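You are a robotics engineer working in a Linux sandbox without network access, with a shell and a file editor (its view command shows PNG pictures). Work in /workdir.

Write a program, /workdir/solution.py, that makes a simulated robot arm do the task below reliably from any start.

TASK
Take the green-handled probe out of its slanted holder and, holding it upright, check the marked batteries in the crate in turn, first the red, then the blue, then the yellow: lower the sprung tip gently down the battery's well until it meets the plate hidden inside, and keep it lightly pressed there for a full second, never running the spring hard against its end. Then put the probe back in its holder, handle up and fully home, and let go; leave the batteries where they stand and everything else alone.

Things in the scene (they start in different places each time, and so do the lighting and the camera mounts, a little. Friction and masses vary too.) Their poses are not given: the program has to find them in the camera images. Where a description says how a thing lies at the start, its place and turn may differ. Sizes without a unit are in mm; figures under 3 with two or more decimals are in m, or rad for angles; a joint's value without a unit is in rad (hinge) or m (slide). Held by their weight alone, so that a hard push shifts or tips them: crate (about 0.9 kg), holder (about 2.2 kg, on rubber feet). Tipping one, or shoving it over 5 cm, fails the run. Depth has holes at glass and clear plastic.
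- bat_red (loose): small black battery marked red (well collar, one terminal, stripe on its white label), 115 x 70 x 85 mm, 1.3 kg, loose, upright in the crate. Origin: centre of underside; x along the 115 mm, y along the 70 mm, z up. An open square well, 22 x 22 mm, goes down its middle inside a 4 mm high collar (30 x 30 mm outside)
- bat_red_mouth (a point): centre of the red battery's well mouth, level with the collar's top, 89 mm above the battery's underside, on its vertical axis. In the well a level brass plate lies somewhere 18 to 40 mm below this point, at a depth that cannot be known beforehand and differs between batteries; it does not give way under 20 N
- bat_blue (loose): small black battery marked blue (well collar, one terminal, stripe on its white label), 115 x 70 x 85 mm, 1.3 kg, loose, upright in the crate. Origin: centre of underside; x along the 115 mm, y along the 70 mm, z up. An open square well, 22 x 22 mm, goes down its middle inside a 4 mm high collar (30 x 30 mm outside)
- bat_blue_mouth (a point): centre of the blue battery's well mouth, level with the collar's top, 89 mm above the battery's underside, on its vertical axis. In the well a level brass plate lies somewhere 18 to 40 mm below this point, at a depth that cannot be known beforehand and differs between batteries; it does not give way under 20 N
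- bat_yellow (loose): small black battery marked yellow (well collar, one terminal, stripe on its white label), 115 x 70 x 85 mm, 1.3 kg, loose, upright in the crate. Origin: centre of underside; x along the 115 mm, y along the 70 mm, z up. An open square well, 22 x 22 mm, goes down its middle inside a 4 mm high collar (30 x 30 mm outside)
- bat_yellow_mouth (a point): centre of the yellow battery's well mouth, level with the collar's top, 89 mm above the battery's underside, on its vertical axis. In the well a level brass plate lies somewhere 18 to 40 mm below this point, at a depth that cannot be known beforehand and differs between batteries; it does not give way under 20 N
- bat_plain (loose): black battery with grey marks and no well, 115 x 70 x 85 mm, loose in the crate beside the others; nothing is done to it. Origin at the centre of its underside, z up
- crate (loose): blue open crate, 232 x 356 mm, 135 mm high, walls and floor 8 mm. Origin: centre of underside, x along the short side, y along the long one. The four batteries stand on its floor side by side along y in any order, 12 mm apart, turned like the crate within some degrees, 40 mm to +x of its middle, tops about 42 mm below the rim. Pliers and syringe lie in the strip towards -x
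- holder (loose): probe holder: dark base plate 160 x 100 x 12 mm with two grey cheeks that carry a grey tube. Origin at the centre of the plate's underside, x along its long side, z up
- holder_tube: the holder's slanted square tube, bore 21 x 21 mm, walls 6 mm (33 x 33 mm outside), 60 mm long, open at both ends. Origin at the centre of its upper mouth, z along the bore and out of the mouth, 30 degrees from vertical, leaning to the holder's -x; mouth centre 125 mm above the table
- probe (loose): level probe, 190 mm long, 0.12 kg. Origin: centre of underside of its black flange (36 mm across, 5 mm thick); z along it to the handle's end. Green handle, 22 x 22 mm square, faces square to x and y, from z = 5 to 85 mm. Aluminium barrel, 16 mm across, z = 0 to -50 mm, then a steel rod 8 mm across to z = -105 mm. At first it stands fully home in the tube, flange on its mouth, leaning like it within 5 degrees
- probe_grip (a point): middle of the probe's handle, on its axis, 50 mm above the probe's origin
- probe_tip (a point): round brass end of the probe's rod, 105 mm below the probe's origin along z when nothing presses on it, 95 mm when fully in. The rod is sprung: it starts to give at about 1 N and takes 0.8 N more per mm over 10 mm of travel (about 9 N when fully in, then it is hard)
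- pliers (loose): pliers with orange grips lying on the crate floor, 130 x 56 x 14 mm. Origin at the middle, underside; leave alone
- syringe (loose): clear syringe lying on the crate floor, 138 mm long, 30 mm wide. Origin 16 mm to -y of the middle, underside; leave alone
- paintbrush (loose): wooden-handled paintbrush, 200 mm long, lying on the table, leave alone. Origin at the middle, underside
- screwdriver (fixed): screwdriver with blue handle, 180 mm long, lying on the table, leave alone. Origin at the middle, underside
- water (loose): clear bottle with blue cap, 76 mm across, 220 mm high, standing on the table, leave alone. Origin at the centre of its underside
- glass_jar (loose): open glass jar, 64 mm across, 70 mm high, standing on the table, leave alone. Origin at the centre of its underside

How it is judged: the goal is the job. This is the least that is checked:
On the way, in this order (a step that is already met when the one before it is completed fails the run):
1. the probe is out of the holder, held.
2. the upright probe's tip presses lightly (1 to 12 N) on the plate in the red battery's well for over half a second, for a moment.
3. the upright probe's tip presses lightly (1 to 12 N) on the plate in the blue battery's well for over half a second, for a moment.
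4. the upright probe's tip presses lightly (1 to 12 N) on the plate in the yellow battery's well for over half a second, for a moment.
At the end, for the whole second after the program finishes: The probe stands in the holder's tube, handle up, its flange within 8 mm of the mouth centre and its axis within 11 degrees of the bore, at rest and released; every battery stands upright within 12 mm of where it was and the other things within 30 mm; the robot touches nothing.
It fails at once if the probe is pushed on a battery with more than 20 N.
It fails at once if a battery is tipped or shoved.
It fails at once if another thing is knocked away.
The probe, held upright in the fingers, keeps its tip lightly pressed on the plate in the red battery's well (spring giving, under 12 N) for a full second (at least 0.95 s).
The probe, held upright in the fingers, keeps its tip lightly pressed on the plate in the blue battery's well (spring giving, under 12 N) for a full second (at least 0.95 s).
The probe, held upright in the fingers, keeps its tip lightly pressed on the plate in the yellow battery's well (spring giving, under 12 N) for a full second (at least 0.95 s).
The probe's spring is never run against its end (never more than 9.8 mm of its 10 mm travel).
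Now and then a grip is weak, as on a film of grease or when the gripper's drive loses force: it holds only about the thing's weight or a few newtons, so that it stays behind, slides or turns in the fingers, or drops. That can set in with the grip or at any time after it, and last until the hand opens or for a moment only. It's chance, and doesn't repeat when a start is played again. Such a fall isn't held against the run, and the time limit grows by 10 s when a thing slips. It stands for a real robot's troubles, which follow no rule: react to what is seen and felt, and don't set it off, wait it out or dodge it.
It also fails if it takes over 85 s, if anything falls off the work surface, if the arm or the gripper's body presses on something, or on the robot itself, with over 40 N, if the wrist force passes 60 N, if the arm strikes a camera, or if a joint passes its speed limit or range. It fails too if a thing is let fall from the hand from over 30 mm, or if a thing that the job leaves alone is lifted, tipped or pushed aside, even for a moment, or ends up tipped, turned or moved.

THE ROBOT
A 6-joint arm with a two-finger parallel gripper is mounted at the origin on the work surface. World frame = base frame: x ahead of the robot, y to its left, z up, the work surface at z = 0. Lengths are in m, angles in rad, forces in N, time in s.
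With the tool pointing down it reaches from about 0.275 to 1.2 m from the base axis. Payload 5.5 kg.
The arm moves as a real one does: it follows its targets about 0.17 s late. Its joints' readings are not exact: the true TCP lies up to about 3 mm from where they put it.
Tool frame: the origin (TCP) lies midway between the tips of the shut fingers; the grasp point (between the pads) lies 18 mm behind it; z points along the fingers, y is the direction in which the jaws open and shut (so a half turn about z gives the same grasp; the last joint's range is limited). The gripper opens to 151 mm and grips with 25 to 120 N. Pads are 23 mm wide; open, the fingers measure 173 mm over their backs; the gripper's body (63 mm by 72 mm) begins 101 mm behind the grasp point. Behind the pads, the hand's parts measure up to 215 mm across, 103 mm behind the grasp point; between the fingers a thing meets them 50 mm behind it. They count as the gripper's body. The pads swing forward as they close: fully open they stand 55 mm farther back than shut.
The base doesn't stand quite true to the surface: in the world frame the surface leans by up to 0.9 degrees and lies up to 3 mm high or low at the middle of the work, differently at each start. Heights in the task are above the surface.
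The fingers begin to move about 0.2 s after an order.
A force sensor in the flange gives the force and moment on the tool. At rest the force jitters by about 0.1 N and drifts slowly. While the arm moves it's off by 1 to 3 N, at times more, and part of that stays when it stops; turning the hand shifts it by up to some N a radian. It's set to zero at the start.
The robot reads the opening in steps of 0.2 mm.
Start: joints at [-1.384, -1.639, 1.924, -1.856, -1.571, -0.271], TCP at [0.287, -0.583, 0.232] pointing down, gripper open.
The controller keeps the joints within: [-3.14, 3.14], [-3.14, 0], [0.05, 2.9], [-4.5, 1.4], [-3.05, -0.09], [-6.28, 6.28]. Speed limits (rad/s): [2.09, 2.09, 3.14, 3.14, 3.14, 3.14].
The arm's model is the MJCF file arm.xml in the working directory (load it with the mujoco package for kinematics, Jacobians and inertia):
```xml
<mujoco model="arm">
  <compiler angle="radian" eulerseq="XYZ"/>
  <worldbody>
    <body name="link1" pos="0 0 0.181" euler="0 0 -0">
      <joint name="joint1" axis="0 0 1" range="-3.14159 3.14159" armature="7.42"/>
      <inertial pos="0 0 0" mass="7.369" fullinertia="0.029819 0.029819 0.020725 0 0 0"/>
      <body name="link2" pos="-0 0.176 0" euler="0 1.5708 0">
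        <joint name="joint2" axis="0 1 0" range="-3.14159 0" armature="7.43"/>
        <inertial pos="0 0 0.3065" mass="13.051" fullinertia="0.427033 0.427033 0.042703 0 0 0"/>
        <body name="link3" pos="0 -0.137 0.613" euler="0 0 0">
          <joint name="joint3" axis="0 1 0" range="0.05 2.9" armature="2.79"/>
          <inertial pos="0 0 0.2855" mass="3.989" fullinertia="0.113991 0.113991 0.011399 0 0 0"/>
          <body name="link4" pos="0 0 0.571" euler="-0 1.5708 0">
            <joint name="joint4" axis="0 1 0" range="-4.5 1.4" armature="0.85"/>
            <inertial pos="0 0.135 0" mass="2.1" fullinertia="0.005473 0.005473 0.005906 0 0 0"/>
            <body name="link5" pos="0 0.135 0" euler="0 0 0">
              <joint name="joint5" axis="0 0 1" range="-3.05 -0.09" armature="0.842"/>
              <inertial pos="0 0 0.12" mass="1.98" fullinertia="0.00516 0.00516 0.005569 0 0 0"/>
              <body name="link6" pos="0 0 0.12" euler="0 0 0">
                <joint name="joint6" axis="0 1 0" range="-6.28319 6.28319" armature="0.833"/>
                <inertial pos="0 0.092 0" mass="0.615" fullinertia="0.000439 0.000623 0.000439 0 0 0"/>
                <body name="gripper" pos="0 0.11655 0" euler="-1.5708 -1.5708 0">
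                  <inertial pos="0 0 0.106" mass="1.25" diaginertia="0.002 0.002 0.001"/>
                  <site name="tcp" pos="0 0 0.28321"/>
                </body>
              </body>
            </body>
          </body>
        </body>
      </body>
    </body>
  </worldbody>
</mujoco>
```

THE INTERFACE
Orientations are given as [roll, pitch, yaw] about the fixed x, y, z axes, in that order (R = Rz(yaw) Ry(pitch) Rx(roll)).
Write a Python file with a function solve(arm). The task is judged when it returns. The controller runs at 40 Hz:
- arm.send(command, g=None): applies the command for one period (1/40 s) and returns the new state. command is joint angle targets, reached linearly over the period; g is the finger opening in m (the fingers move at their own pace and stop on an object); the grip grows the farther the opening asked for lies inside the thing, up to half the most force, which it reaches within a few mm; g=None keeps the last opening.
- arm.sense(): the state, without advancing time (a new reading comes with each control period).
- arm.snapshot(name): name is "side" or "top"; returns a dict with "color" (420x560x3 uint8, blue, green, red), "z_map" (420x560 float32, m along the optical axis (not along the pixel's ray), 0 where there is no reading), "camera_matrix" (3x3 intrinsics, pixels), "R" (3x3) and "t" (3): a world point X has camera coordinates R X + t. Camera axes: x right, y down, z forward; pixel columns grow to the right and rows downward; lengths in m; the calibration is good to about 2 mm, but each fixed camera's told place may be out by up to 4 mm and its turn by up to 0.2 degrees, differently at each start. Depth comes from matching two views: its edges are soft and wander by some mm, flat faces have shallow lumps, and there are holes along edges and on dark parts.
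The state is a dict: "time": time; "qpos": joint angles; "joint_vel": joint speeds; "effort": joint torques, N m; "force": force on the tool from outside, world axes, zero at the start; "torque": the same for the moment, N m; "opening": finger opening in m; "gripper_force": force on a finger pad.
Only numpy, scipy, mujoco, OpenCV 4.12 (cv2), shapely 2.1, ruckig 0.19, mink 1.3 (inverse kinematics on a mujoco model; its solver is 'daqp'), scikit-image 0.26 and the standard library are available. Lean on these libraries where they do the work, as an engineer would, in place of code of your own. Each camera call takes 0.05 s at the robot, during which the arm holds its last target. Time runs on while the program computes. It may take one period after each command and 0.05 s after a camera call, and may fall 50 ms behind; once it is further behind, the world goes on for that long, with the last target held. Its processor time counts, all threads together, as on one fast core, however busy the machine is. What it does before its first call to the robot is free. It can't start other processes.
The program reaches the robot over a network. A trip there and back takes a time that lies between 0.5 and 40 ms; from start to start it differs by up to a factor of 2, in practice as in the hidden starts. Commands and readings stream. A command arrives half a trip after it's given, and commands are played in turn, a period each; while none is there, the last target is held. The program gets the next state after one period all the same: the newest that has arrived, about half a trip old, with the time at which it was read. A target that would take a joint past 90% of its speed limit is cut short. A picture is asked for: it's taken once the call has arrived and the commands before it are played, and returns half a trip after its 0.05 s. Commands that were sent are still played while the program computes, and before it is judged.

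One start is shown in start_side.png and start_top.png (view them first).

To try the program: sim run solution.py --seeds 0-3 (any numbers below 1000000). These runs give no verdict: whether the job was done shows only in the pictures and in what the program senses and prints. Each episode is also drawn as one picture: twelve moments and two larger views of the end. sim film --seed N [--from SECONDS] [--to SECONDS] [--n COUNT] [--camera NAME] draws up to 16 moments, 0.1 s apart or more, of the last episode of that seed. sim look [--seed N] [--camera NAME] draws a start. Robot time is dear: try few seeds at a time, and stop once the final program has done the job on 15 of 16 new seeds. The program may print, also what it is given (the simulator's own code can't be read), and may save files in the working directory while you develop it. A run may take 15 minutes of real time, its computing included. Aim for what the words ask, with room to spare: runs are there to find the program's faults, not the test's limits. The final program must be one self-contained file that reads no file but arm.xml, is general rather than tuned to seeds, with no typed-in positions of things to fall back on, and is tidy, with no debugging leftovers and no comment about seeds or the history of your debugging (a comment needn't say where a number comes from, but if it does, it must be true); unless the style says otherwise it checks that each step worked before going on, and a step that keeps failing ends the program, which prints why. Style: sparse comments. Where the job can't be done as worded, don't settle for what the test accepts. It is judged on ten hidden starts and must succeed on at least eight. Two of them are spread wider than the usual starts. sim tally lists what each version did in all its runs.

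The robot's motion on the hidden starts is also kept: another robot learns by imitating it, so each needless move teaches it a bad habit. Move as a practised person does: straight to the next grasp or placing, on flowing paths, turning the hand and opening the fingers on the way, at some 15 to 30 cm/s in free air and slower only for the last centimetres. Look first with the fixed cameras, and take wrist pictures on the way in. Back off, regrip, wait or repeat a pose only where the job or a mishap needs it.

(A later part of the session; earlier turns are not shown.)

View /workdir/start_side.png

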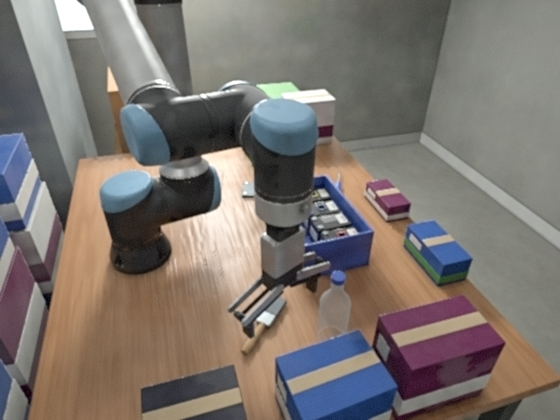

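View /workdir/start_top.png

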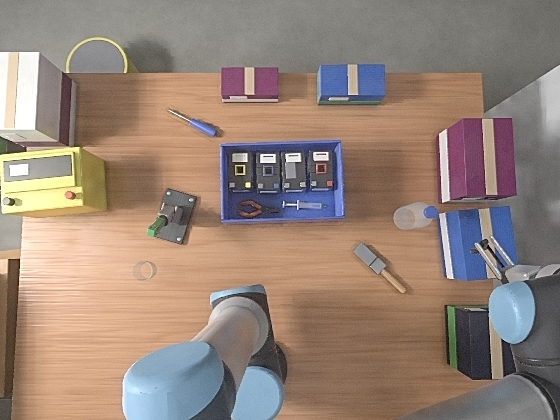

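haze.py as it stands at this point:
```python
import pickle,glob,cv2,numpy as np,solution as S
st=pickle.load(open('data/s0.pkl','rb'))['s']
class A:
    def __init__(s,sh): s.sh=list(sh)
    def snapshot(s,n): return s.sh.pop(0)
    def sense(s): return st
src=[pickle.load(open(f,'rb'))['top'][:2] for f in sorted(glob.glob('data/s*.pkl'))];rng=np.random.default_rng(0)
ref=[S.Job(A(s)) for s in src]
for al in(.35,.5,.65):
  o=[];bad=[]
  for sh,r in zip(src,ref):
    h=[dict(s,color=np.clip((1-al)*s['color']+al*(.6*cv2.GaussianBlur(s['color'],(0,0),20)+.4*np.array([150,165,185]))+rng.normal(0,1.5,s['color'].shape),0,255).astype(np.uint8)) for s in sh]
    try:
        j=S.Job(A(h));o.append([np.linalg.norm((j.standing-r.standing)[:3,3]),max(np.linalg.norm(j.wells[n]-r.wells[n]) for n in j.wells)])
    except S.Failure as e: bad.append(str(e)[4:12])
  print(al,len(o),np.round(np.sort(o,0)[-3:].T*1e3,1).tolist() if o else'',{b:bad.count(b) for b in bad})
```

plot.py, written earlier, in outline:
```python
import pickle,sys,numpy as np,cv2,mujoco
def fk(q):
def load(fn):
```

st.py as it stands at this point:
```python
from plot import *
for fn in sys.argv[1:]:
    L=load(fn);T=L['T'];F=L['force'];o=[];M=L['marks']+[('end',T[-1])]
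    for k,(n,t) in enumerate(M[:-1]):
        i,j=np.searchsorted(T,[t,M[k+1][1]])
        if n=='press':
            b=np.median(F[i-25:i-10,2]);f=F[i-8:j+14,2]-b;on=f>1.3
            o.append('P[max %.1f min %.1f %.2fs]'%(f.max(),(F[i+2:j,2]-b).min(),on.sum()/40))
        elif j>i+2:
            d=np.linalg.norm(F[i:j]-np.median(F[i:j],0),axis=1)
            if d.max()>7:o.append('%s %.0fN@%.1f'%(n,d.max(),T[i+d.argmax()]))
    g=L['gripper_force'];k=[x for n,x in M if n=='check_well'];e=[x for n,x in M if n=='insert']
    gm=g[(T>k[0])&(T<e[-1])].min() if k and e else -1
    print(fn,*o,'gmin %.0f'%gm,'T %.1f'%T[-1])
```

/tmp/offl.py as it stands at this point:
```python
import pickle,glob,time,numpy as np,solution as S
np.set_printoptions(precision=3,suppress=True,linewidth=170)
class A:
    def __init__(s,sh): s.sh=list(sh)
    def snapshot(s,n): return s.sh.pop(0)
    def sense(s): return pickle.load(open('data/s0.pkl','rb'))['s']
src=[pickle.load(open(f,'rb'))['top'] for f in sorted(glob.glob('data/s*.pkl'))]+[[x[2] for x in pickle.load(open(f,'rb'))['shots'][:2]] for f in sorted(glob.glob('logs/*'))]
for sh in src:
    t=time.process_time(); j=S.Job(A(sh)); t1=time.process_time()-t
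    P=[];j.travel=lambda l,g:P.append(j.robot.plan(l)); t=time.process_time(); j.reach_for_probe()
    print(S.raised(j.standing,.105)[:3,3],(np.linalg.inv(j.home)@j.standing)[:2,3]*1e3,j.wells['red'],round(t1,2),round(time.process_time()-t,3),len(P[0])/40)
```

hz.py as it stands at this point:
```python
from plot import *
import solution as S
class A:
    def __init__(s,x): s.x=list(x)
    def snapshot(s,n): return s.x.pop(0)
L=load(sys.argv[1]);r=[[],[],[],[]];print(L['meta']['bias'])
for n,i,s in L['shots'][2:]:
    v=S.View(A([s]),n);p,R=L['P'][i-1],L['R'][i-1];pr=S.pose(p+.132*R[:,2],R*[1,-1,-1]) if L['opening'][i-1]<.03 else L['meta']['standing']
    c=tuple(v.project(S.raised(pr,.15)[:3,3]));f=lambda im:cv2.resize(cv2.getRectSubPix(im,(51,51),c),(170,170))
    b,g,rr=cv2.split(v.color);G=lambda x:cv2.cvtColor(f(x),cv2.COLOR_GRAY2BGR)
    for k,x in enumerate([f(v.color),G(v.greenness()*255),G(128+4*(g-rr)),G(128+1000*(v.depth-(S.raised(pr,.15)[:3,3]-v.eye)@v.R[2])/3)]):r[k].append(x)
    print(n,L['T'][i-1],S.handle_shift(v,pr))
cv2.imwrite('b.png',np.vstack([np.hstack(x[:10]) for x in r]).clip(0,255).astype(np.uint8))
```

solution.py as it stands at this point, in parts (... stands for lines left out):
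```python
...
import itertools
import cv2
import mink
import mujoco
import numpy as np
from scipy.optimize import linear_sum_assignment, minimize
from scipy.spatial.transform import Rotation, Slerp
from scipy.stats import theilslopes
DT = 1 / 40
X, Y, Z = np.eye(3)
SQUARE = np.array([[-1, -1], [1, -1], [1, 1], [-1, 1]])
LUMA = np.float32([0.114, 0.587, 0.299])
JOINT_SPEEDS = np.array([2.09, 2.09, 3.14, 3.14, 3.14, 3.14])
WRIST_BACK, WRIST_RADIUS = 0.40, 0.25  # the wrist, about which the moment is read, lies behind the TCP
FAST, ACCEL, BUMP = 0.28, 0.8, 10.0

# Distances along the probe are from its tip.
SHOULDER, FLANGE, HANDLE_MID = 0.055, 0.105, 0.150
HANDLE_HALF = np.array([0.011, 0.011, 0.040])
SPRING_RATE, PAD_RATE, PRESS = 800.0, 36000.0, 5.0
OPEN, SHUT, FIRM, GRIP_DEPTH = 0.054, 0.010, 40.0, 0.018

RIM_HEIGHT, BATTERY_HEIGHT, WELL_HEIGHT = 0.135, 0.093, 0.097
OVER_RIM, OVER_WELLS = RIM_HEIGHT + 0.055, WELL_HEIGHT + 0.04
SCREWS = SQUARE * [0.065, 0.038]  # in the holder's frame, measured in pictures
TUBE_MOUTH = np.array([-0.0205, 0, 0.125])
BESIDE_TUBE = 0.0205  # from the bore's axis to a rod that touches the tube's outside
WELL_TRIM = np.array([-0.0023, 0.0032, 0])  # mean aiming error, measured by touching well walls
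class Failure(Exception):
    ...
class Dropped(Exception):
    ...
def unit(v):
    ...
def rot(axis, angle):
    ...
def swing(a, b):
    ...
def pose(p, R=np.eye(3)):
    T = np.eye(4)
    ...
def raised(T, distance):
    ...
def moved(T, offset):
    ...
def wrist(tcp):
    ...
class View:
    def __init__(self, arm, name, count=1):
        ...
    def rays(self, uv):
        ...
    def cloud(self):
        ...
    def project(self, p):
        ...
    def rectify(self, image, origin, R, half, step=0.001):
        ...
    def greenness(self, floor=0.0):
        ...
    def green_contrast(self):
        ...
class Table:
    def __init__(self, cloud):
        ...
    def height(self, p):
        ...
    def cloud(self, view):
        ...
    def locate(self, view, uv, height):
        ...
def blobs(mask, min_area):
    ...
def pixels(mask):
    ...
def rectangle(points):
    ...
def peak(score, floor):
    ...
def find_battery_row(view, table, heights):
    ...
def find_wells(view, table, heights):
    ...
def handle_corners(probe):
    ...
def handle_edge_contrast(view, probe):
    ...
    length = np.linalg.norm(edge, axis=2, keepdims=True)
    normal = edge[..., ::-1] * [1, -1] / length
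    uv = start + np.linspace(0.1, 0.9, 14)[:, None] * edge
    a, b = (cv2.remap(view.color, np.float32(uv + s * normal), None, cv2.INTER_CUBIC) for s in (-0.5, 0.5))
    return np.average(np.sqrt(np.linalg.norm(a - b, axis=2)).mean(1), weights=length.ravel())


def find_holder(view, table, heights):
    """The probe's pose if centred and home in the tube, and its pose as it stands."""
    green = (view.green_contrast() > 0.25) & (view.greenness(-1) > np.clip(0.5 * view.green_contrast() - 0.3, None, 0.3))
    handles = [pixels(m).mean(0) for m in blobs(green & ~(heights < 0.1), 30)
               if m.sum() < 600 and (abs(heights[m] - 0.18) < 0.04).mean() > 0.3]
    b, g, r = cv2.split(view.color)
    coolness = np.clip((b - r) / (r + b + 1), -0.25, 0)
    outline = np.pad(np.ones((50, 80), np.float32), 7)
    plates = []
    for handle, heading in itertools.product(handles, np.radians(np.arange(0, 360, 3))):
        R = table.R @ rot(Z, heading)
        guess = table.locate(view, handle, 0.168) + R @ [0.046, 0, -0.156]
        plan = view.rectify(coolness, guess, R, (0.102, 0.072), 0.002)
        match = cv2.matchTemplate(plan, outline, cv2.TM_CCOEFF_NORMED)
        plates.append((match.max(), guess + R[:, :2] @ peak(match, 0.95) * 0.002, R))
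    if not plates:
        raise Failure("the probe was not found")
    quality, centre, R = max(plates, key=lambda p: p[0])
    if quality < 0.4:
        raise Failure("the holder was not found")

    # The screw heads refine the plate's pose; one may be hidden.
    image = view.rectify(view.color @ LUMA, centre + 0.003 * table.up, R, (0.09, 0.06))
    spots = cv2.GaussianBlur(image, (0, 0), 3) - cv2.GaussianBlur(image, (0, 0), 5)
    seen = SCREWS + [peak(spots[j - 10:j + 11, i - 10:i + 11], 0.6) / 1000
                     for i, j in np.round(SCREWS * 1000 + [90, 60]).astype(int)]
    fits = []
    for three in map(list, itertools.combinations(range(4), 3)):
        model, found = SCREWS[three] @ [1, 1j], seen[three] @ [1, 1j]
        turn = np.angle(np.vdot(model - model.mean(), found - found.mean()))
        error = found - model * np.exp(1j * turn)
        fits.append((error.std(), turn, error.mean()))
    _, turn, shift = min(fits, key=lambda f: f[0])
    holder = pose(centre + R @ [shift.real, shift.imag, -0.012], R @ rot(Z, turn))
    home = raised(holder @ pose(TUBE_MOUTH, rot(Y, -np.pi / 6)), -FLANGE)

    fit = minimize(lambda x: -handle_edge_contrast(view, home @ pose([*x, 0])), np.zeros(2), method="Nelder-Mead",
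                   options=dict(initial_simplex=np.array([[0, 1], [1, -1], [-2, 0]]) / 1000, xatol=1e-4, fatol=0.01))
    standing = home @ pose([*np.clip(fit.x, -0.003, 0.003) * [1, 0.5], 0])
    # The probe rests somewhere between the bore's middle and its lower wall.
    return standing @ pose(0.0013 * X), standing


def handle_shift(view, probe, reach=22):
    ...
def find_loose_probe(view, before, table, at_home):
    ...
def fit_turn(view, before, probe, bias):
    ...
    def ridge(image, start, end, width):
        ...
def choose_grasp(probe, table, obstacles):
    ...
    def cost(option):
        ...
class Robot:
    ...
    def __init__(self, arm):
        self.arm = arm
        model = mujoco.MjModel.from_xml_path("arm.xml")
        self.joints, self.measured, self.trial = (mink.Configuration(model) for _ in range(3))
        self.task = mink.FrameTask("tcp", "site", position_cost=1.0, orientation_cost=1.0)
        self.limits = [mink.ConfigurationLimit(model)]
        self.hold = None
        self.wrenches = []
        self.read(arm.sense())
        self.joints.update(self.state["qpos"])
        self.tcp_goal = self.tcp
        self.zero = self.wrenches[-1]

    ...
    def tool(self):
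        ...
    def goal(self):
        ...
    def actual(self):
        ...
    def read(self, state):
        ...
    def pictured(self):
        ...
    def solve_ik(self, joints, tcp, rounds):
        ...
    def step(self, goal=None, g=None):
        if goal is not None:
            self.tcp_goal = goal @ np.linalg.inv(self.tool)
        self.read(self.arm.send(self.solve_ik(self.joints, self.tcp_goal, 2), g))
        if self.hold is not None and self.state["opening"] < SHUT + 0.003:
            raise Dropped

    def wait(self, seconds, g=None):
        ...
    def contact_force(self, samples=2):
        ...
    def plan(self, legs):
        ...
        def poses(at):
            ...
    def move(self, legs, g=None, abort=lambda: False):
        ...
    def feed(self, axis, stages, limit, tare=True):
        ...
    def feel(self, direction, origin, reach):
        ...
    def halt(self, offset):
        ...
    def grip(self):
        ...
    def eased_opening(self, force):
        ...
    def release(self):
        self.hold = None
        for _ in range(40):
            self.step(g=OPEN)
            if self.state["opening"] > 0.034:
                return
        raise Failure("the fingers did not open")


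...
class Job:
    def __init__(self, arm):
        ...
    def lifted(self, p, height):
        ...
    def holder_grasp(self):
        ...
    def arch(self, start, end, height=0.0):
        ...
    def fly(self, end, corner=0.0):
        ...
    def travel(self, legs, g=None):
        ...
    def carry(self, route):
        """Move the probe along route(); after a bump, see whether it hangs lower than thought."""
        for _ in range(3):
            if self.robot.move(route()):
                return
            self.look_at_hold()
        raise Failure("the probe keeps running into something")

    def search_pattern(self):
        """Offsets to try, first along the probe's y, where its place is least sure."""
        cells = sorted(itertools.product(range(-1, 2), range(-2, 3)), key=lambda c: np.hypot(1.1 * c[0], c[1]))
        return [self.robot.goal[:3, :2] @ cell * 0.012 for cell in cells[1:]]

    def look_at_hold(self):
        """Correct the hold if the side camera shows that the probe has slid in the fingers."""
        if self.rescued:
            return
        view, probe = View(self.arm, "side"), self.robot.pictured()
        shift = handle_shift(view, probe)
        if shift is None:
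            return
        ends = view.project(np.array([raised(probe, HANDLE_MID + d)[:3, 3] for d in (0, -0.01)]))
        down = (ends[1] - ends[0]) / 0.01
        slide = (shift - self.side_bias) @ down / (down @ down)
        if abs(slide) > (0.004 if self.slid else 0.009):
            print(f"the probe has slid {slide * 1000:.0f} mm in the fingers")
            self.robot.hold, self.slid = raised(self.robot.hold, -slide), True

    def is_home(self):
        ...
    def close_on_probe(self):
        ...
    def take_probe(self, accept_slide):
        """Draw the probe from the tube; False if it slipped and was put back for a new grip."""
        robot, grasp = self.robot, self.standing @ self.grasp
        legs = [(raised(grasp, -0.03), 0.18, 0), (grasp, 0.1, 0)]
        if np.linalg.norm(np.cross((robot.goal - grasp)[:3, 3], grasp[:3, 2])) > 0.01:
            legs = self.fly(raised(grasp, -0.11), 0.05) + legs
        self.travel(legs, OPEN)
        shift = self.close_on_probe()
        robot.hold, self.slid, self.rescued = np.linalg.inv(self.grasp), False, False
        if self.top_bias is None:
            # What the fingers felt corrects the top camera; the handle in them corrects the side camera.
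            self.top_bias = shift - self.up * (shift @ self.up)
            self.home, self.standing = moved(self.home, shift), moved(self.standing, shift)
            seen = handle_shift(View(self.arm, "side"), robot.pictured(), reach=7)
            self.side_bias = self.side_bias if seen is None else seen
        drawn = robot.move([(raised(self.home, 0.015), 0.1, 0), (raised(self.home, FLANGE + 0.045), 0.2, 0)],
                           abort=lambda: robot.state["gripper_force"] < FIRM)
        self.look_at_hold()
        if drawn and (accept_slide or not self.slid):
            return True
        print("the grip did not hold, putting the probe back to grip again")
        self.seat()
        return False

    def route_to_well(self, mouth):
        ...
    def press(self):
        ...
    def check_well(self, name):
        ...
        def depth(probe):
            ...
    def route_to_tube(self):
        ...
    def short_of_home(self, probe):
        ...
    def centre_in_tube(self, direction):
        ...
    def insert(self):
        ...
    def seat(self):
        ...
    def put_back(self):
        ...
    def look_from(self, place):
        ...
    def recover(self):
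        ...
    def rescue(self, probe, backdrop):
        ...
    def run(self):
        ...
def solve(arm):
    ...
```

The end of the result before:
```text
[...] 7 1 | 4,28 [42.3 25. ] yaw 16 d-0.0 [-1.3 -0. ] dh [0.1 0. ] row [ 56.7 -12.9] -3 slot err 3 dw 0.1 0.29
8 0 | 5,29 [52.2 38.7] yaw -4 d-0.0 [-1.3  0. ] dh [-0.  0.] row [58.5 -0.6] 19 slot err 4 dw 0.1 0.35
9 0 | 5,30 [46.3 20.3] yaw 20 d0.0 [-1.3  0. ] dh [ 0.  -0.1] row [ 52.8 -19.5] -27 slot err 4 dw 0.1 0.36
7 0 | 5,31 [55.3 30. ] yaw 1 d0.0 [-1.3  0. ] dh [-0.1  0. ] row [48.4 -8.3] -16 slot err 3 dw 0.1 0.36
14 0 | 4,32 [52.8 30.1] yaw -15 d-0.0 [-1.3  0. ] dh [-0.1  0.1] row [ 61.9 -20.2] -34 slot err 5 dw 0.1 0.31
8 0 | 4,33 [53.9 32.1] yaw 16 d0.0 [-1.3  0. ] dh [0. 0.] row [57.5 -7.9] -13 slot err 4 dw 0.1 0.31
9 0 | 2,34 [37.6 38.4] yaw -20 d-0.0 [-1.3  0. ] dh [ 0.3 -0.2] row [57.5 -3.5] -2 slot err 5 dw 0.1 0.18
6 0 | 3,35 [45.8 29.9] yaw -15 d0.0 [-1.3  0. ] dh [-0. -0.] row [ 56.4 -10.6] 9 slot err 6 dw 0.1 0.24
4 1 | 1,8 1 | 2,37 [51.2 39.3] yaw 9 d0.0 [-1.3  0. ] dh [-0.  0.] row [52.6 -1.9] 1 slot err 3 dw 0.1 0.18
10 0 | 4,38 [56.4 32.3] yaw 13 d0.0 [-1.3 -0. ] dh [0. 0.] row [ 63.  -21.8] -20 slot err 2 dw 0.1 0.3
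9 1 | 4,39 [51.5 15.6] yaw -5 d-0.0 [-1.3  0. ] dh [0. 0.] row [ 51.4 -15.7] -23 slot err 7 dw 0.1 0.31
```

```bash
cd /workdir; python - <<'E'
s=open('solution.py').read()
a=s.index("def find_holder"); b=s.index("    # The screw heads")
s=s[:a]+'''def find_plate(view, table, heights):
    """Middle of the top of the holder's base plate, and its axes: the grey oblong under a green handle."""
    green = view.green_contrast()
    handles = [m for m in blobs((green > 0.35) & ~(heights < 0.1), 25) if (abs(heights[m] - 0.18) < 0.04).mean() > 0.3]
    b, g, r = cv2.split(view.color)
    coolness = np.clip((b - r) / (r + b + 1), -0.25, 0)
    outline = np.pad(np.ones((50, 80), np.float32), 7)
    for mask in sorted(handles, key=lambda m: -green[m].sum()):
        handle, fits = table.locate(view, pixels(mask).mean(0), 0.168), []
        for heading in np.radians(np.arange(0, 360, 3)):
            R = table.R @ rot(Z, heading)
            guess = handle + R @ [0.046, 0, -0.156]
            plan = view.rectify(coolness, guess, R, (0.106, 0.076), 0.002)
            match = cv2.matchTemplate(plan, outline, cv2.TM_CCOEFF_NORMED)
            fits.append((match.max(), guess + R[:, :2] @ peak(match, 0.95) * 0.002, R))
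        quality, centre, R = max(fits, key=lambda f: f[0])
        if quality > 0.6:
            return centre, R
    raise Failure("the probe and its holder were not found")


def find_holder(view, table, heights):
    """The probe's pose if centred and home in the tube, and its pose as it stands."""
    centre, R = find_plate(view, table, heights)

'''+s[b:]
open('solution.py','w').write(s)
E
python haze.py; sed 's/^        if quality > 0.6:/        print("%.2f"%quality,end=" ")\n        if 0:/; s/^    raise Failure("the probe and its holder were not found")/    print("|",end=" "); return centre,R/' solution.py > /tmp/solution.py; cat > /tmp/q.py <<'E'
import pickle,glob,solution as S
class A:
    def __init__(s,sh): s.sh=list(sh)
    def snapshot(s,n): return s.sh.pop(0)
for f in sorted(glob.glob('data/s*.pkl')):
    v=S.View(A(pickle.load(open(f,'rb'))['top']),'top',2);t=S.Table(v.cloud())
    S.find_plate(v,t,t.height(t.cloud(v)))
E
python /tmp/q.py; echo; OMP_NUM_THREADS=1 python offl.py; python - <<'E'
from plot import *
import solution as S,glob
class A:
    def __init__(s,x): s.x=list(x)
    def snapshot(s,n): return s.x.pop(0)
# top-camera home check on logged pictures: seated probes should agree, empty holders should not
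for fn in sorted(glob.glob('old/*')):
    L=load(fn);T=[(i,s) for n,i,s in L['shots'] if n=='top']
    if len(T)<3: continue
    m=L['meta'];st=m['standing'] if 'standing' in m else S.raised(S.pose(m['mouth'],m['Rt']),-.105)
    u=S.handle_shift(S.View(A([T[0][1],T[1][1]]),'top',2),st,7);i,s=T[-1];x=S.handle_shift(S.View(A([s]),'top'),st)
    print('seated' if 'mouth' in m or '550292' in fn else 'fallen',None if x is None else np.linalg.norm(x-u).round(1),end='; ')
E
```

```text
0.35 32 [[0.3, 0.3, 0.4], [0.1, 0.1, 0.2]] {}
0.5 32 [[0.3, 0.6, 0.9], [0.1, 0.1, 0.1]] {}
0.65 32 [[0.2, 0.4, 0.4], [0.1, 0.1, 0.1]] {}
0.86 0.04 | 0.89 0.08 | 0.90 | 0.86 0.17 0.37 | 0.85 0.15 | 0.86 | 0.86 | 0.92 0.16 | 0.87 0.06 | 0.86 0.14 | 0.90 0.28 | 0.84 | 0.89 | 0.90 0.13 0.10 | 0.93 0.11 | 0.86 | 0.83 | 0.89 | 0.85 | 0.91 0.10 0.34 -0.02 | 0.83 0.10 | 0.90 0.12 0.03 | 0.86 0.07 0.03 | 0.86 0.01 | 0.94 0.20 | 0.89 0.08 0.13 0.07 0.06 | 0.87 0.15 0.39 | 0.86 0.14 0.19 | 0.86 0.03 0.28 | 0.85 0.12 | 0.90 0.07 | 0.88 0.11 0.05 0.19 | 
8 [49.5 25.6] yaw -20 d-0.0 [-1.3  0. ] dh [-0.  0.] row [ 61.  -16.8] 3 slot err 10 dw 0.1 0.11
21 [47.2 11.1] yaw 19 d0.0 [-1.3  0. ] dh [0. 0.] row [ 60.4 -27. ] -28 slot err 10 dw 0.1 0.1
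fallen 13.9; seated 0.0; fallen 19.1; seated 0.3; fallen 10.4; seated 1.1; fallen None; seated 0.5; fallen 15.3; seated 0.0; seated 0.7; seated 0.3; fallen 6.0; seated 1.7;
```

```bash
cd /workdir; mv logs/* old/; sim run solution.py --seeds 215; (cat solution.py harness.txt drop.txt; echo "PLAN={0:('drop','put_back',1.1,.5),316329:('drop','check_well',2.4,.5)}") > dev.py; sim run dev.py --seeds 12-13; python st.py logs/*
```

```text
seed 215: ran (31.37 s, 0.12 s of it while the program computed)
  peaks (forces smoothed over 0.04 s; joint_speed as a share of its limit): {'wrist_N': 6.95, 'joint_speed': 0.55}
  printed:
    red: held 4.9 N on the plate, 34 mm down
    blue: held 4.2 N on the plate, 24 mm down
    yellow: held 4.6 N on the plate, 38 mm down
    done: three wells checked, probe home
seed 215 drawn, picture: /workdir/pics/film_86_215.png
1 run
seed 12: ran (53.08 s, 0.12 s of it while the program computed)
  peaks (forces smoothed over 0.04 s; joint_speed as a share of its limit): {'wrist_N': 11.86, 'joint_speed': 0.56}
  printed:
    red: held 4.3 N on the plate, 43 mm down
    blue: held 4.8 N on the plate, 33 mm down
    yellow: held 4.3 N on the plate, 40 mm down
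    inject drop at 25.35
    lost track of the probe, looking for it
    the probe caught on the tube, lining it up again
    the probe caught on the tube, lining it up again
    done: three wells checked, probe home
    logs/495285_1.pkl
seed 13: ran (40.4 s, 0.11 s of it while the program computed)
  peaks (forces smoothed over 0.04 s; joint_speed as a share of its limit): {'wrist_N': 13.6, 'joint_speed': 0.56}
  printed:
    inject drop at 10.2667
    the probe has slid 52 mm in the fingers
    red: held 4.4 N on the plate, 41 mm down
    blue: held 4.5 N on the plate, 42 mm down
    yellow: held 5.0 N on the plate, 31 mm down
    the probe has slid -5 mm in the fingers
    the probe caught on the tube, lining it up again
    the probe caught on the tube, lining it up again
    done: three wells checked, probe home
    logs/316329_0.pkl
seed 12 drawn, picture: /workdir/pics/film_88_12.png
seed 13 drawn, picture: /workdir/pics/film_88_13.png
2 run
logs/316329_0.pkl P[max 5.8 min 4.4 1.50s] P[max 5.0 min 3.2 1.50s] P[max 5.6 min 4.2 1.50s] insert 16N@38.1 gmin 0 T 39.0
logs/495285_1.pkl grip 8N@6.2 P[max 4.9 min 3.2 1.48s] P[max 5.3 min 3.7 1.55s] P[max 4.9 min 3.8 1.52s] insert 16N@42.0 gmin 0 T 51.7
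```

```bash
cd /workdir; awk 'length>120' solution.py; sim run solution.py --seeds 300-307 | grep -v drawn
```

```text
seed 300: ran (31.27 s, 0.13 s of it while the program computed)
  peaks (forces smoothed over 0.04 s; joint_speed as a share of its limit): {'wrist_N': 6.11, 'joint_speed': 0.56}
  printed:
    red: held 4.0 N on the plate, 31 mm down
    blue: held 4.3 N on the plate, 30 mm down
    yellow: held 4.4 N on the plate, 26 mm down
    done: three wells checked, probe home
seed 301: ran (34.71 s, 0.12 s of it while the program computed)
  peaks (forces smoothed over 0.04 s; joint_speed as a share of its limit): {'wrist_N': 23.13, 'joint_speed': 0.56}
  printed:
    red: held 5.2 N on the plate, 39 mm down
    blue: held 4.6 N on the plate, 37 mm down
    yellow: held 4.5 N on the plate, 45 mm down
    the probe has slid -9 mm in the fingers
    done: three wells checked, probe home
seed 302: ran (31.84 s, 0.13 s of it while the program computed)
  peaks (forces smoothed over 0.04 s; joint_speed as a share of its limit): {'wrist_N': 3.6, 'joint_speed': 0.57}
  printed:
    red: held 4.8 N on the plate, 41 mm down
    blue: held 4.5 N on the plate, 36 mm down
    yellow: held 4.6 N on the plate, 31 mm down
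    done: three wells checked, probe home
seed 303: ran (31.67 s, 0.13 s of it while the program computed)
  peaks (forces smoothed over 0.04 s; joint_speed as a share of its limit): {'wrist_N': 3.82, 'joint_speed': 0.55}
  printed:
    red: held 4.7 N on the plate, 28 mm down
    blue: held 4.2 N on the plate, 25 mm down
    yellow: held 4.4 N on the plate, 42 mm down
    done: three wells checked, probe home
seed 304: ran (32.86 s, 0.12 s of it while the program computed)
  peaks (forces smoothed over 0.04 s; joint_speed as a share of its limit): {'wrist_N': 4.89, 'joint_speed': 0.56}
  printed:
    red: held 4.4 N on the plate, 41 mm down
    blue: held 4.4 N on the plate, 33 mm down
    yellow: held 4.6 N on the plate, 23 mm down
    done: three wells checked, probe home
seed 305: ran (31.64 s, 0.12 s of it while the program computed)
  peaks (forces smoothed over 0.04 s; joint_speed as a share of its limit): {'wrist_N': 3.75, 'joint_speed': 0.55}
  printed:
    red: held 4.7 N on the plate, 42 mm down
    blue: held 4.5 N on the plate, 38 mm down
    yellow: held 4.3 N on the plate, 42 mm down
    done: three wells checked, probe home
seed 306: ran (55.39 s, 0.12 s of it while the program computed)
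  peaks (forces smoothed over 0.04 s; joint_speed as a share of its limit): {'wrist_N': 6.84, 'joint_speed': 0.46}
  printed:
    the probe has slid 13 mm in the fingers
    the grip did not hold, putting the probe back to grip again
    the probe has slid 11 mm in the fingers
    the grip did not hold, putting the probe back to grip again
    the probe has slid 11 mm in the fingers
    the probe has slid -9 mm in the fingers
    red: held 4.4 N on the plate, 39 mm down
    blue: held 4.5 N on the plate, 44 mm down
    yellow: held 4.0 N on the plate, 39 mm down
    the probe has slid 6 mm in the fingers
    done: three wells checked, probe home
seed 307: ran (31.09 s, 0.12 s of it while the program computed)
  peaks (forces smoothed over 0.04 s; joint_speed as a share of its limit): {'wrist_N': 3.79, 'joint_speed': 0.55}
  printed:
    red: held 4.5 N on the plate, 23 mm down
    blue: held 4.3 N on the plate, 34 mm down
    yellow: held 4.3 N on the plate, 37 mm down
    done: three wells checked, probe home
8 run
```

```bash
cd /workdir; mv logs/* old/; (cat solution.py harness.txt; printf 'def _x(self): raise Failure("cut")\nJob.seat=_x\n') > dev.py; sim run dev.py --seeds 306 | grep -v drawn; sed -i 's/cv2.getRectSubPix(im,/cv2.getRectSubPix(np.float32(im),/; s/v.greenness()/v.green_contrast()/' hz.py; python hz.py logs/*
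```

View /workdir/b.png

```text
seed 306: ran (8.63 s, 0.11 s of it while the program computed)
  peaks (forces smoothed over 0.04 s; joint_speed as a share of its limit): {'wrist_N': 3.52, 'joint_speed': 0.46}
  printed:
    the probe has slid 11 mm in the fingers
    the grip did not hold, putting the probe back to grip again
    stopped: cut
    logs/196942_0.pkl
1 run
[0. 0.]
side 6.025 [-0.66666667 -1.33333333]
side 7.2333 [0.66666667 0.        ]
```

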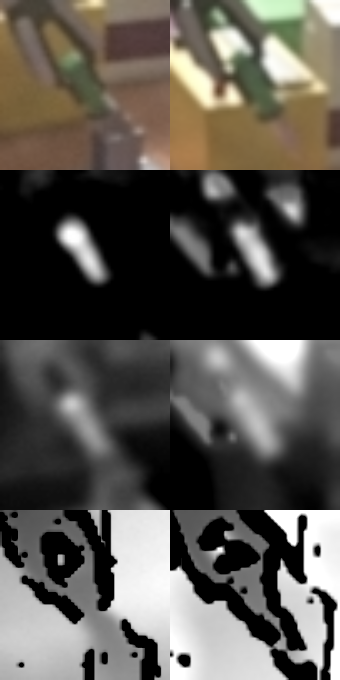

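```bash
cd /workdir; python - <<'E'
s=open('solution.py').read()
def rep(a,b):
    global s
    assert s.count(a)==1,a
    s=s.replace(a,b)
rep("        self.hold = None\n        self.wrenches = []","        self.hold, self.faltered = None, False\n        self.wrenches = []")
rep('''        if self.hold is not None and self.state["opening"] < SHUT + 0.003:''','''        self.faltered = self.hold is not None and (self.faltered or self.state["gripper_force"] < 0.9 * FULL)
        if self.hold is not None and self.state["opening"] < SHUT + 0.003:''')
rep("OPEN, SHUT, FIRM, GRIP_DEPTH = 0.054, 0.010, 40.0, 0.018","OPEN, SHUT, GRIP_DEPTH = 0.054, 0.010, 0.018\nFULL, FIRM = 60.0, 40.0")
rep("    def look_at_hold(self):","    def look_at_hold(self, routine=False):")
rep("        if abs(slide) > (0.004 if self.slid else 0.009):","""        # The backdrop can shift the reading by a centimetre, so a small slide needs other signs too.
        if abs(slide) > (0.006 if self.slid else 0.016 if routine and not self.robot.faltered else 0.009):""")
rep("        self.look_at_hold()\n        if drawn and","        self.look_at_hold(routine=drawn)\n        if drawn and")
rep("        self.look_at_hold()\n        pattern = self.search_pattern()","        self.look_at_hold(routine=True)\n        pattern = self.search_pattern()")
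rep("        self.look_at_hold()\n        self.seat()","        self.look_at_hold(routine=True)\n        self.seat()")
open('solution.py','w').write(s)
E
mv logs/* old/; (cat solution.py harness.txt; cat <<'E'
# a real slide of 14 mm that the program is not told of and cannot see
_tp=Job.take_probe
def _t(self,accept_slide):
    ok=_tp(self,accept_slide)
    if ok: self.robot.hold=raised(self.robot.hold,.014); self.side_bias=self.side_bias+[0,2.5]
    return ok
Job.take_probe=_t
E
) > dev.py; sim run dev.py --seeds 211 | grep -v drawn; python st.py logs/*; sim run solution.py --seeds 306 | grep -v drawn
```

```text
seed 211: ran (37.86 s, 0.11 s of it while the program computed)
  peaks (forces smoothed over 0.04 s; joint_speed as a share of its limit): {'wrist_N': 22.58, 'joint_speed': 0.55}
  printed:
    red: met the top of the well, trying again
    red: met the top of the well, trying again
    red: met the top of the well, trying again
    the probe has slid 10 mm in the fingers
    red: held 4.9 N on the plate, 20 mm down
    blue: held 4.6 N on the plate, 16 mm down
    yellow: held 4.6 N on the plate, 30 mm down
    done: three wells checked, probe home
    logs/476379_0.pkl
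1 run
logs/476379_0.pkl P[max 5.3 min 2.5 1.65s] P[max 4.9 min 3.7 1.48s] P[max 4.7 min 3.3 1.52s] insert 27N@35.4 gmin 59 T 36.5
seed 306: ran (31.71 s, 0.11 s of it while the program computed)
  peaks (forces smoothed over 0.04 s; joint_speed as a share of its limit): {'wrist_N': 3.7, 'joint_speed': 0.46}
  printed:
    red: held 4.5 N on the plate, 36 mm down
    blue: held 4.1 N on the plate, 41 mm down
    yellow: held 4.3 N on the plate, 37 mm down
    done: three wells checked, probe home
1 run
```

```bash
cd /workdir; awk 'length>120' solution.py; md5sum solution.py; sim run solution.py --seeds 400-407 | grep -v drawn | sed 's/(forces smoothed.*limit)//'
```

```text
1c0ae4c11398c3deee89ead5e875b907  solution.py
seed 400: ran (29.35 s, 0.12 s of it while the program computed)
  peaks : {'wrist_N': 3.81, 'joint_speed': 0.56}
  printed:
    red: held 4.1 N on the plate, 25 mm down
    blue: held 4.4 N on the plate, 29 mm down
    yellow: held 4.6 N on the plate, 25 mm down
    done: three wells checked, probe home
seed 401: ran (31.24 s, 0.12 s of it while the program computed)
  peaks : {'wrist_N': 25.78, 'joint_speed': 0.55}
  printed:
    red: held 4.6 N on the plate, 33 mm down
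    blue: held 4.5 N on the plate, 20 mm down
    yellow: held 4.6 N on the plate, 32 mm down
    done: three wells checked, probe home
seed 402: ran (29.97 s, 0.12 s of it while the program computed)
  peaks : {'wrist_N': 4.29, 'joint_speed': 0.56}
  printed:
    red: held 3.9 N on the plate, 36 mm down
    blue: held 5.0 N on the plate, 34 mm down
    yellow: held 4.4 N on the plate, 37 mm down
    done: three wells checked, probe home
seed 403: ran (31.17 s, 0.12 s of it while the program computed)
  peaks : {'wrist_N': 3.78, 'joint_speed': 0.54}
  printed:
    red: held 4.2 N on the plate, 22 mm down
    blue: held 4.5 N on the plate, 34 mm down
    yellow: held 4.8 N on the plate, 24 mm down
    done: three wells checked, probe home
seed 404: ran (30.08 s, 0.11 s of it while the program computed)
  peaks : {'wrist_N': 5.47, 'joint_speed': 0.55}
  printed:
    red: held 4.6 N on the plate, 24 mm down
    blue: held 4.2 N on the plate, 20 mm down
    yellow: held 4.2 N on the plate, 23 mm down
    done: three wells checked, probe home
seed 405: ran (31.33 s, 0.1 s of it while the program computed)
  peaks : {'wrist_N': 4.54, 'joint_speed': 0.51}
  printed:
    red: held 4.4 N on the plate, 26 mm down
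    blue: held 4.5 N on the plate, 43 mm down
    yellow: held 5.0 N on the plate, 37 mm down
    done: three wells checked, probe home
seed 406: ran (30.07 s, 0.1 s of it while the program computed)
  peaks : {'wrist_N': 4.57, 'joint_speed': 0.53}
  printed:
    red: held 4.5 N on the plate, 21 mm down
    blue: held 4.6 N on the plate, 42 mm down
    yellow: held 4.6 N on the plate, 35 mm down
    done: three wells checked, probe home
seed 407: ran (31.27 s, 0.12 s of it while the program computed)
  peaks : {'wrist_N': 4.11, 'joint_speed': 0.55}
  printed:
    red: held 4.5 N on the plate, 31 mm down
    blue: held 4.4 N on the plate, 44 mm down
    yellow: held 4.8 N on the plate, 31 mm down
    done: three wells checked, probe home
8 run
```

```bash
cd /workdir; sim run solution.py --seeds 408-415 | grep -v drawn | sed 's/(forces smoothed.*limit)//'; python - <<'E'
import cv2,glob,numpy as np
I=[cv2.imread(sorted(glob.glob(f'pics/film_*_{s}.png'))[-1])[675:] for s in range(400,416)]
T=[np.hstack([i[70:330,80:460],i[70:330,760:960]]) for i in I]+[np.zeros((260,580,3),np.uint8)]*2
cv2.imwrite('b.png',np.vstack([np.hstack(T[k:k+3]) for k in range(0,18,3)]))
E
sim tally | tail -30; md5sum solution.py; grep -n '#' solution.py
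```

View /workdir/b.png

```text
seed 408: ran (30.22 s, 0.13 s of it while the program computed)
  peaks : {'wrist_N': 3.59, 'joint_speed': 0.55}
  printed:
    red: held 4.6 N on the plate, 22 mm down
    blue: held 4.3 N on the plate, 30 mm down
    yellow: held 4.7 N on the plate, 27 mm down
    done: three wells checked, probe home
seed 409: ran (31.42 s, 0.13 s of it while the program computed)
  peaks : {'wrist_N': 4.2, 'joint_speed': 0.52}
  printed:
    red: held 4.8 N on the plate, 24 mm down
    blue: held 4.1 N on the plate, 36 mm down
    yellow: held 4.4 N on the plate, 37 mm down
    done: three wells checked, probe home
seed 410: ran (30.07 s, 0.14 s of it while the program computed)
  peaks : {'wrist_N': 5.74, 'joint_speed': 0.55}
  printed:
    red: held 4.4 N on the plate, 32 mm down
    blue: held 4.4 N on the plate, 27 mm down
    yellow: held 4.8 N on the plate, 28 mm down
    done: three wells checked, probe home
seed 411: ran (30.62 s, 0.13 s of it while the program computed)
  peaks : {'wrist_N': 4.31, 'joint_speed': 0.55}
  printed:
    red: held 4.5 N on the plate, 40 mm down
    blue: held 4.4 N on the plate, 31 mm down
    yellow: held 4.8 N on the plate, 30 mm down
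    done: three wells checked, probe home
seed 412: ran (35.14 s, 0.11 s of it while the program computed)
  peaks : {'wrist_N': 4.08, 'joint_speed': 0.53}
  printed:
    the grip did not hold, putting the probe back to grip again
    red: held 4.9 N on the plate, 26 mm down
    blue: held 4.6 N on the plate, 30 mm down
    yellow: held 4.1 N on the plate, 28 mm down
    done: three wells checked, probe home
seed 413: ran (33.03 s, 0.11 s of it while the program computed)
  peaks : {'wrist_N': 3.97, 'joint_speed': 0.56}
  printed:
    red: held 4.5 N on the plate, 38 mm down
    blue: held 4.7 N on the plate, 35 mm down
    yellow: held 4.3 N on the plate, 34 mm down
    done: three wells checked, probe home
seed 414: ran (31.46 s, 0.12 s of it while the program computed)
  peaks : {'wrist_N': 3.94, 'joint_speed': 0.55}
  printed:
    red: held 4.3 N on the plate, 41 mm down
    blue: held 4.7 N on the plate, 40 mm down
    yellow: held 4.3 N on the plate, 36 mm down
    done: three wells checked, probe home
seed 415: ran (29.89 s, 0.12 s of it while the program computed)
  peaks : {'wrist_N': 4.07, 'joint_speed': 0.54}
  printed:
    red: held 4.5 N on the plate, 40 mm down
    blue: held 4.4 N on the plate, 36 mm down
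    yellow: held 4.7 N on the plate, 37 mm down
    done: three wells checked, probe home
8 run
versions 1-5: 29 runs
version 6, dev.py: 4 runs, on seeds 11-14; peak wrist force 26 N, highest fall 132 mm, largest shift of a thing to be left alone 3 mm
version 7, dev.py: 4 runs, on seeds 11-14; peak wrist force 27 N, highest fall 122 mm, largest shift of a thing to be left alone 0 mm
version 8, dev.py: 4 runs, on seeds 11-14; peak wrist force 7 N, highest fall 1 mm, largest shift of a thing to be left alone 0 mm
version 9, cap.py: 24 runs, on seeds 100-123; peak wrist force 0 N, highest fall 0 mm, largest shift of a thing to be left alone 0 mm
version 10, dev.py: 3 runs, on seeds 7-9; peak wrist force 6 N, highest fall 0 mm, largest shift of a thing to be left alone 0 mm
version 11, solution.py: 16 runs, on seeds 200-215; peak wrist force 63 N, highest fall 1 mm, largest shift of a thing to be left alone 0 mm
version 12, dev.py: 1 runs, on seeds 215; peak wrist force 61 N, highest fall 3 mm, largest shift of a thing to be left alone 0 mm
version 13, solution.py: 9 runs, on seeds 215,300-307; peak wrist force 23 N, highest fall 3 mm, largest shift of a thing to be left alone 0 mm
version 14, dev.py: 2 runs, on seeds 12-13; peak wrist force 14 N, highest fall 78 mm, largest shift of a thing to be left alone 0 mm
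version 15, dev.py: 1 runs, on seeds 306; peak wrist force 4 N, highest fall 0 mm, largest shift of a thing to be left alone 0 mm
version 16, dev.py: 1 runs, on seeds 211; peak wrist force 23 N, highest fall 0 mm, largest shift of a thing to be left alone 4 mm
version 17, solution.py as it stands: 17 runs, on seeds 306,400-415; peak wrist force 26 N, highest fall 0 mm, largest shift of a thing to be left alone 0 mm
1c0ae4c11398c3deee89ead5e875b907  solution.py
17:WRIST_BACK, WRIST_RADIUS = 0.40, 0.25  # the wrist, about which the moment is read, lies behind the TCP
20:# Distances along the probe are from its tip.
29:SCREWS = SQUARE * [0.065, 0.038]  # in the holder's frame, measured in pictures
31:BESIDE_TUBE = 0.0205  # from the bore's axis to a rod that touches the tube's outside
32:WELL_TRIM = np.array([-0.0023, 0.0032, 0])  # mean aiming error, measured by touching well walls
73:# ---------------------------------------------------------------- seeing
125:        # Depth gives the slope well, but most of the height it shows is its own error.
254:    # The screw heads refine the plate's pose; one may be hidden.
272:    # The probe rests somewhere between the bore's middle and its lower wall.
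285:    window[::2] += 0.02  # keeps empty patches from matching
312:    # The barrel is at the end where the picture has changed more.
319:        axis = -axis  # only the barrel fits the tube
360:# ---------------------------------------------------------------- moving
536:            # The pads swing forward as they squeeze, so the hand eases back.
559:# ---------------------------------------------------------------- the job
638:        # The backdrop can shift the reading by a centimetre, so a small slide needs other signs too.
676:            # What the fingers felt corrects the top camera; the handle in them corrects the side camera.
746:                # Nothing here is above the collar, so the probe must hang lower than thought.
788:            # Slow where tip, shoulder and flange reach the mouth. An eased grip slides before a knock gets hard.
```

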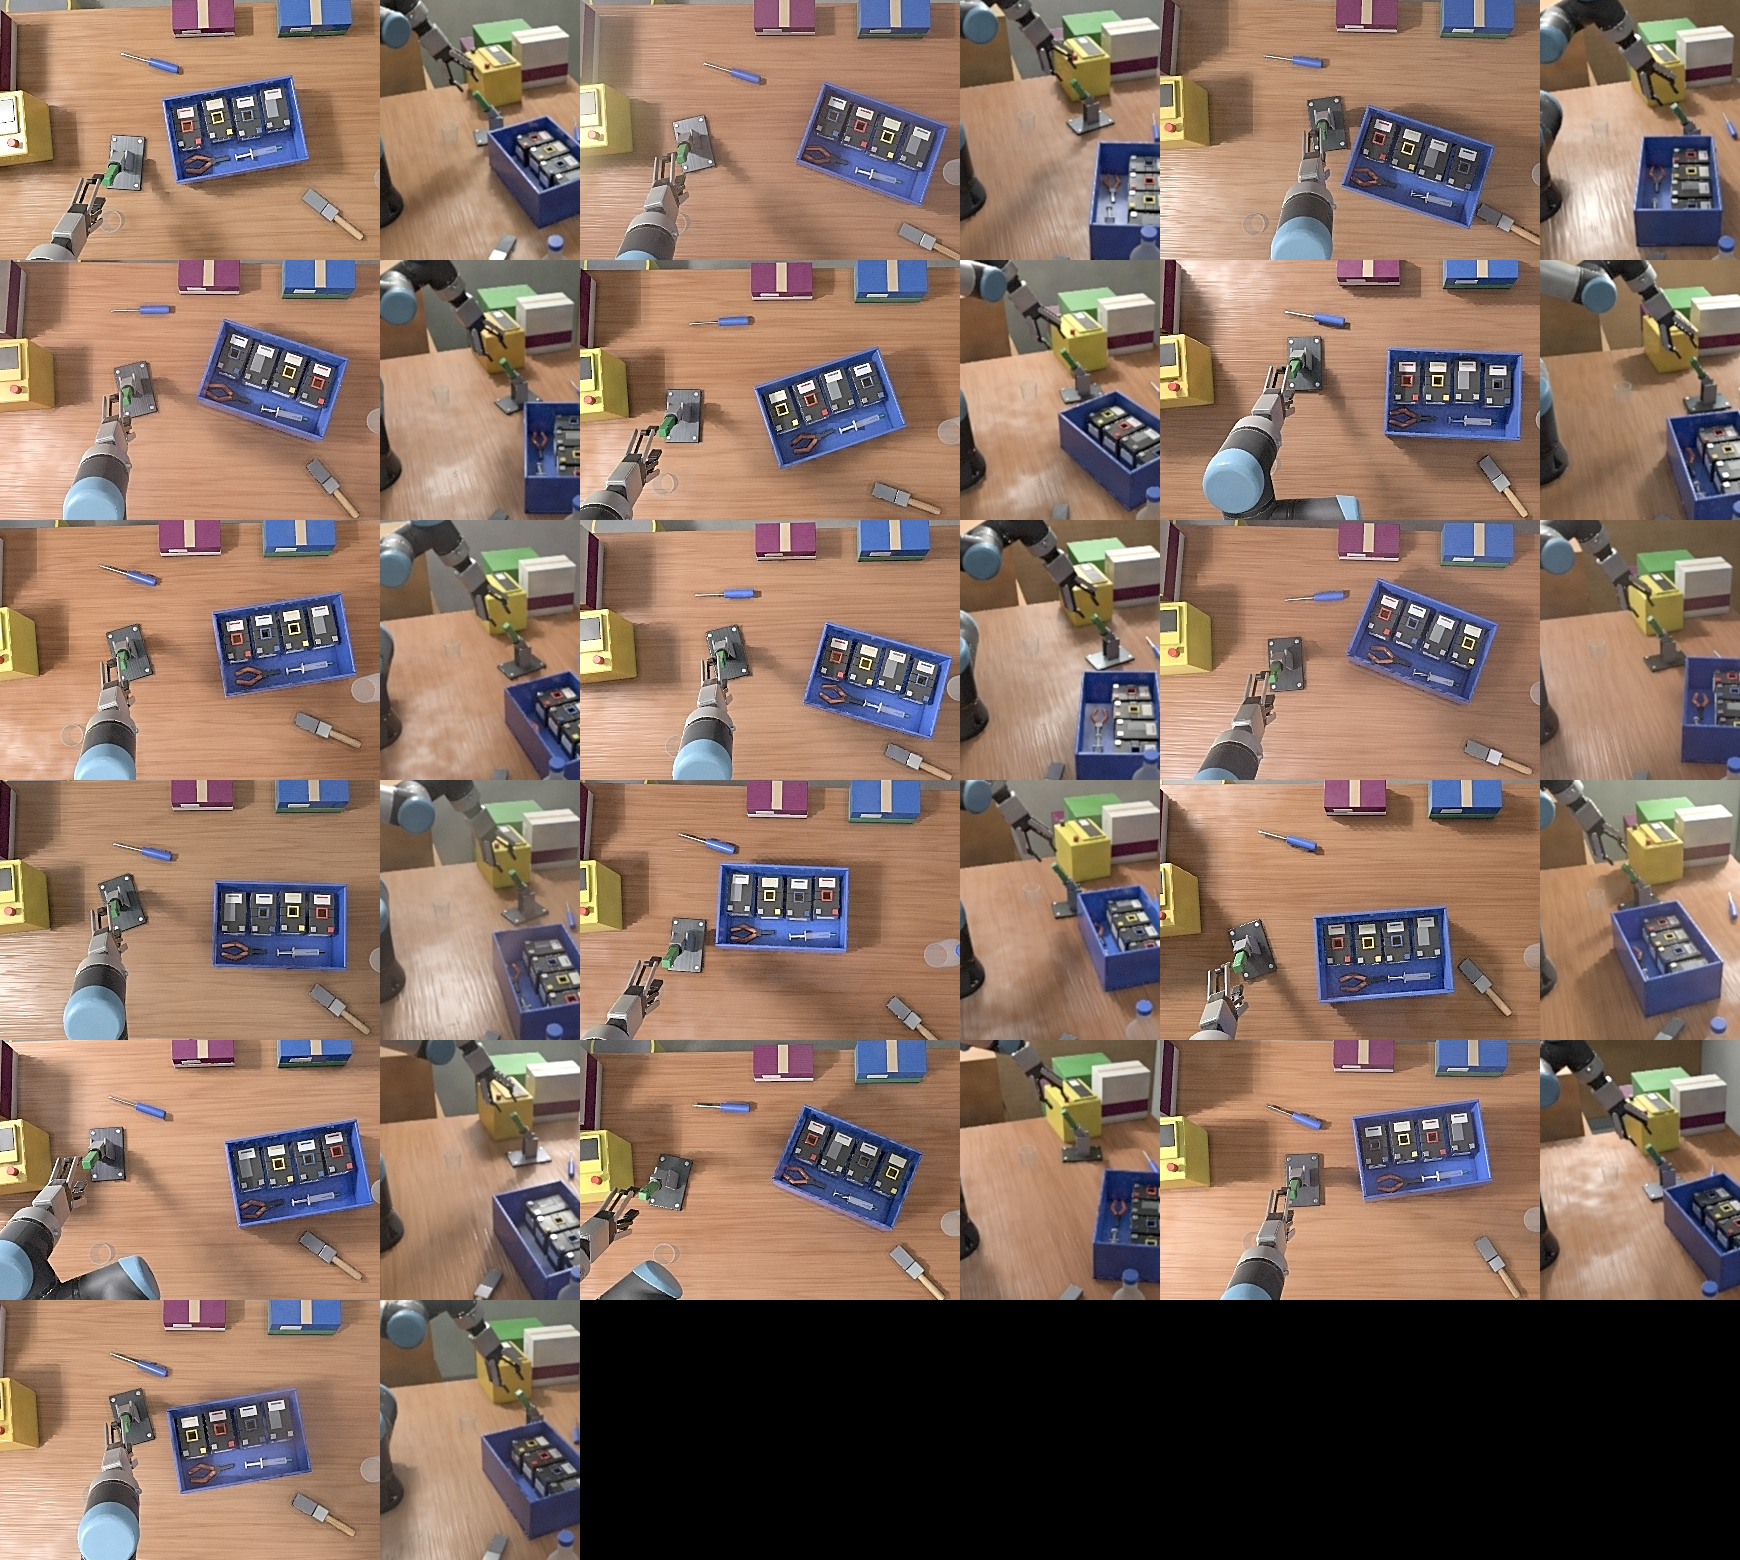

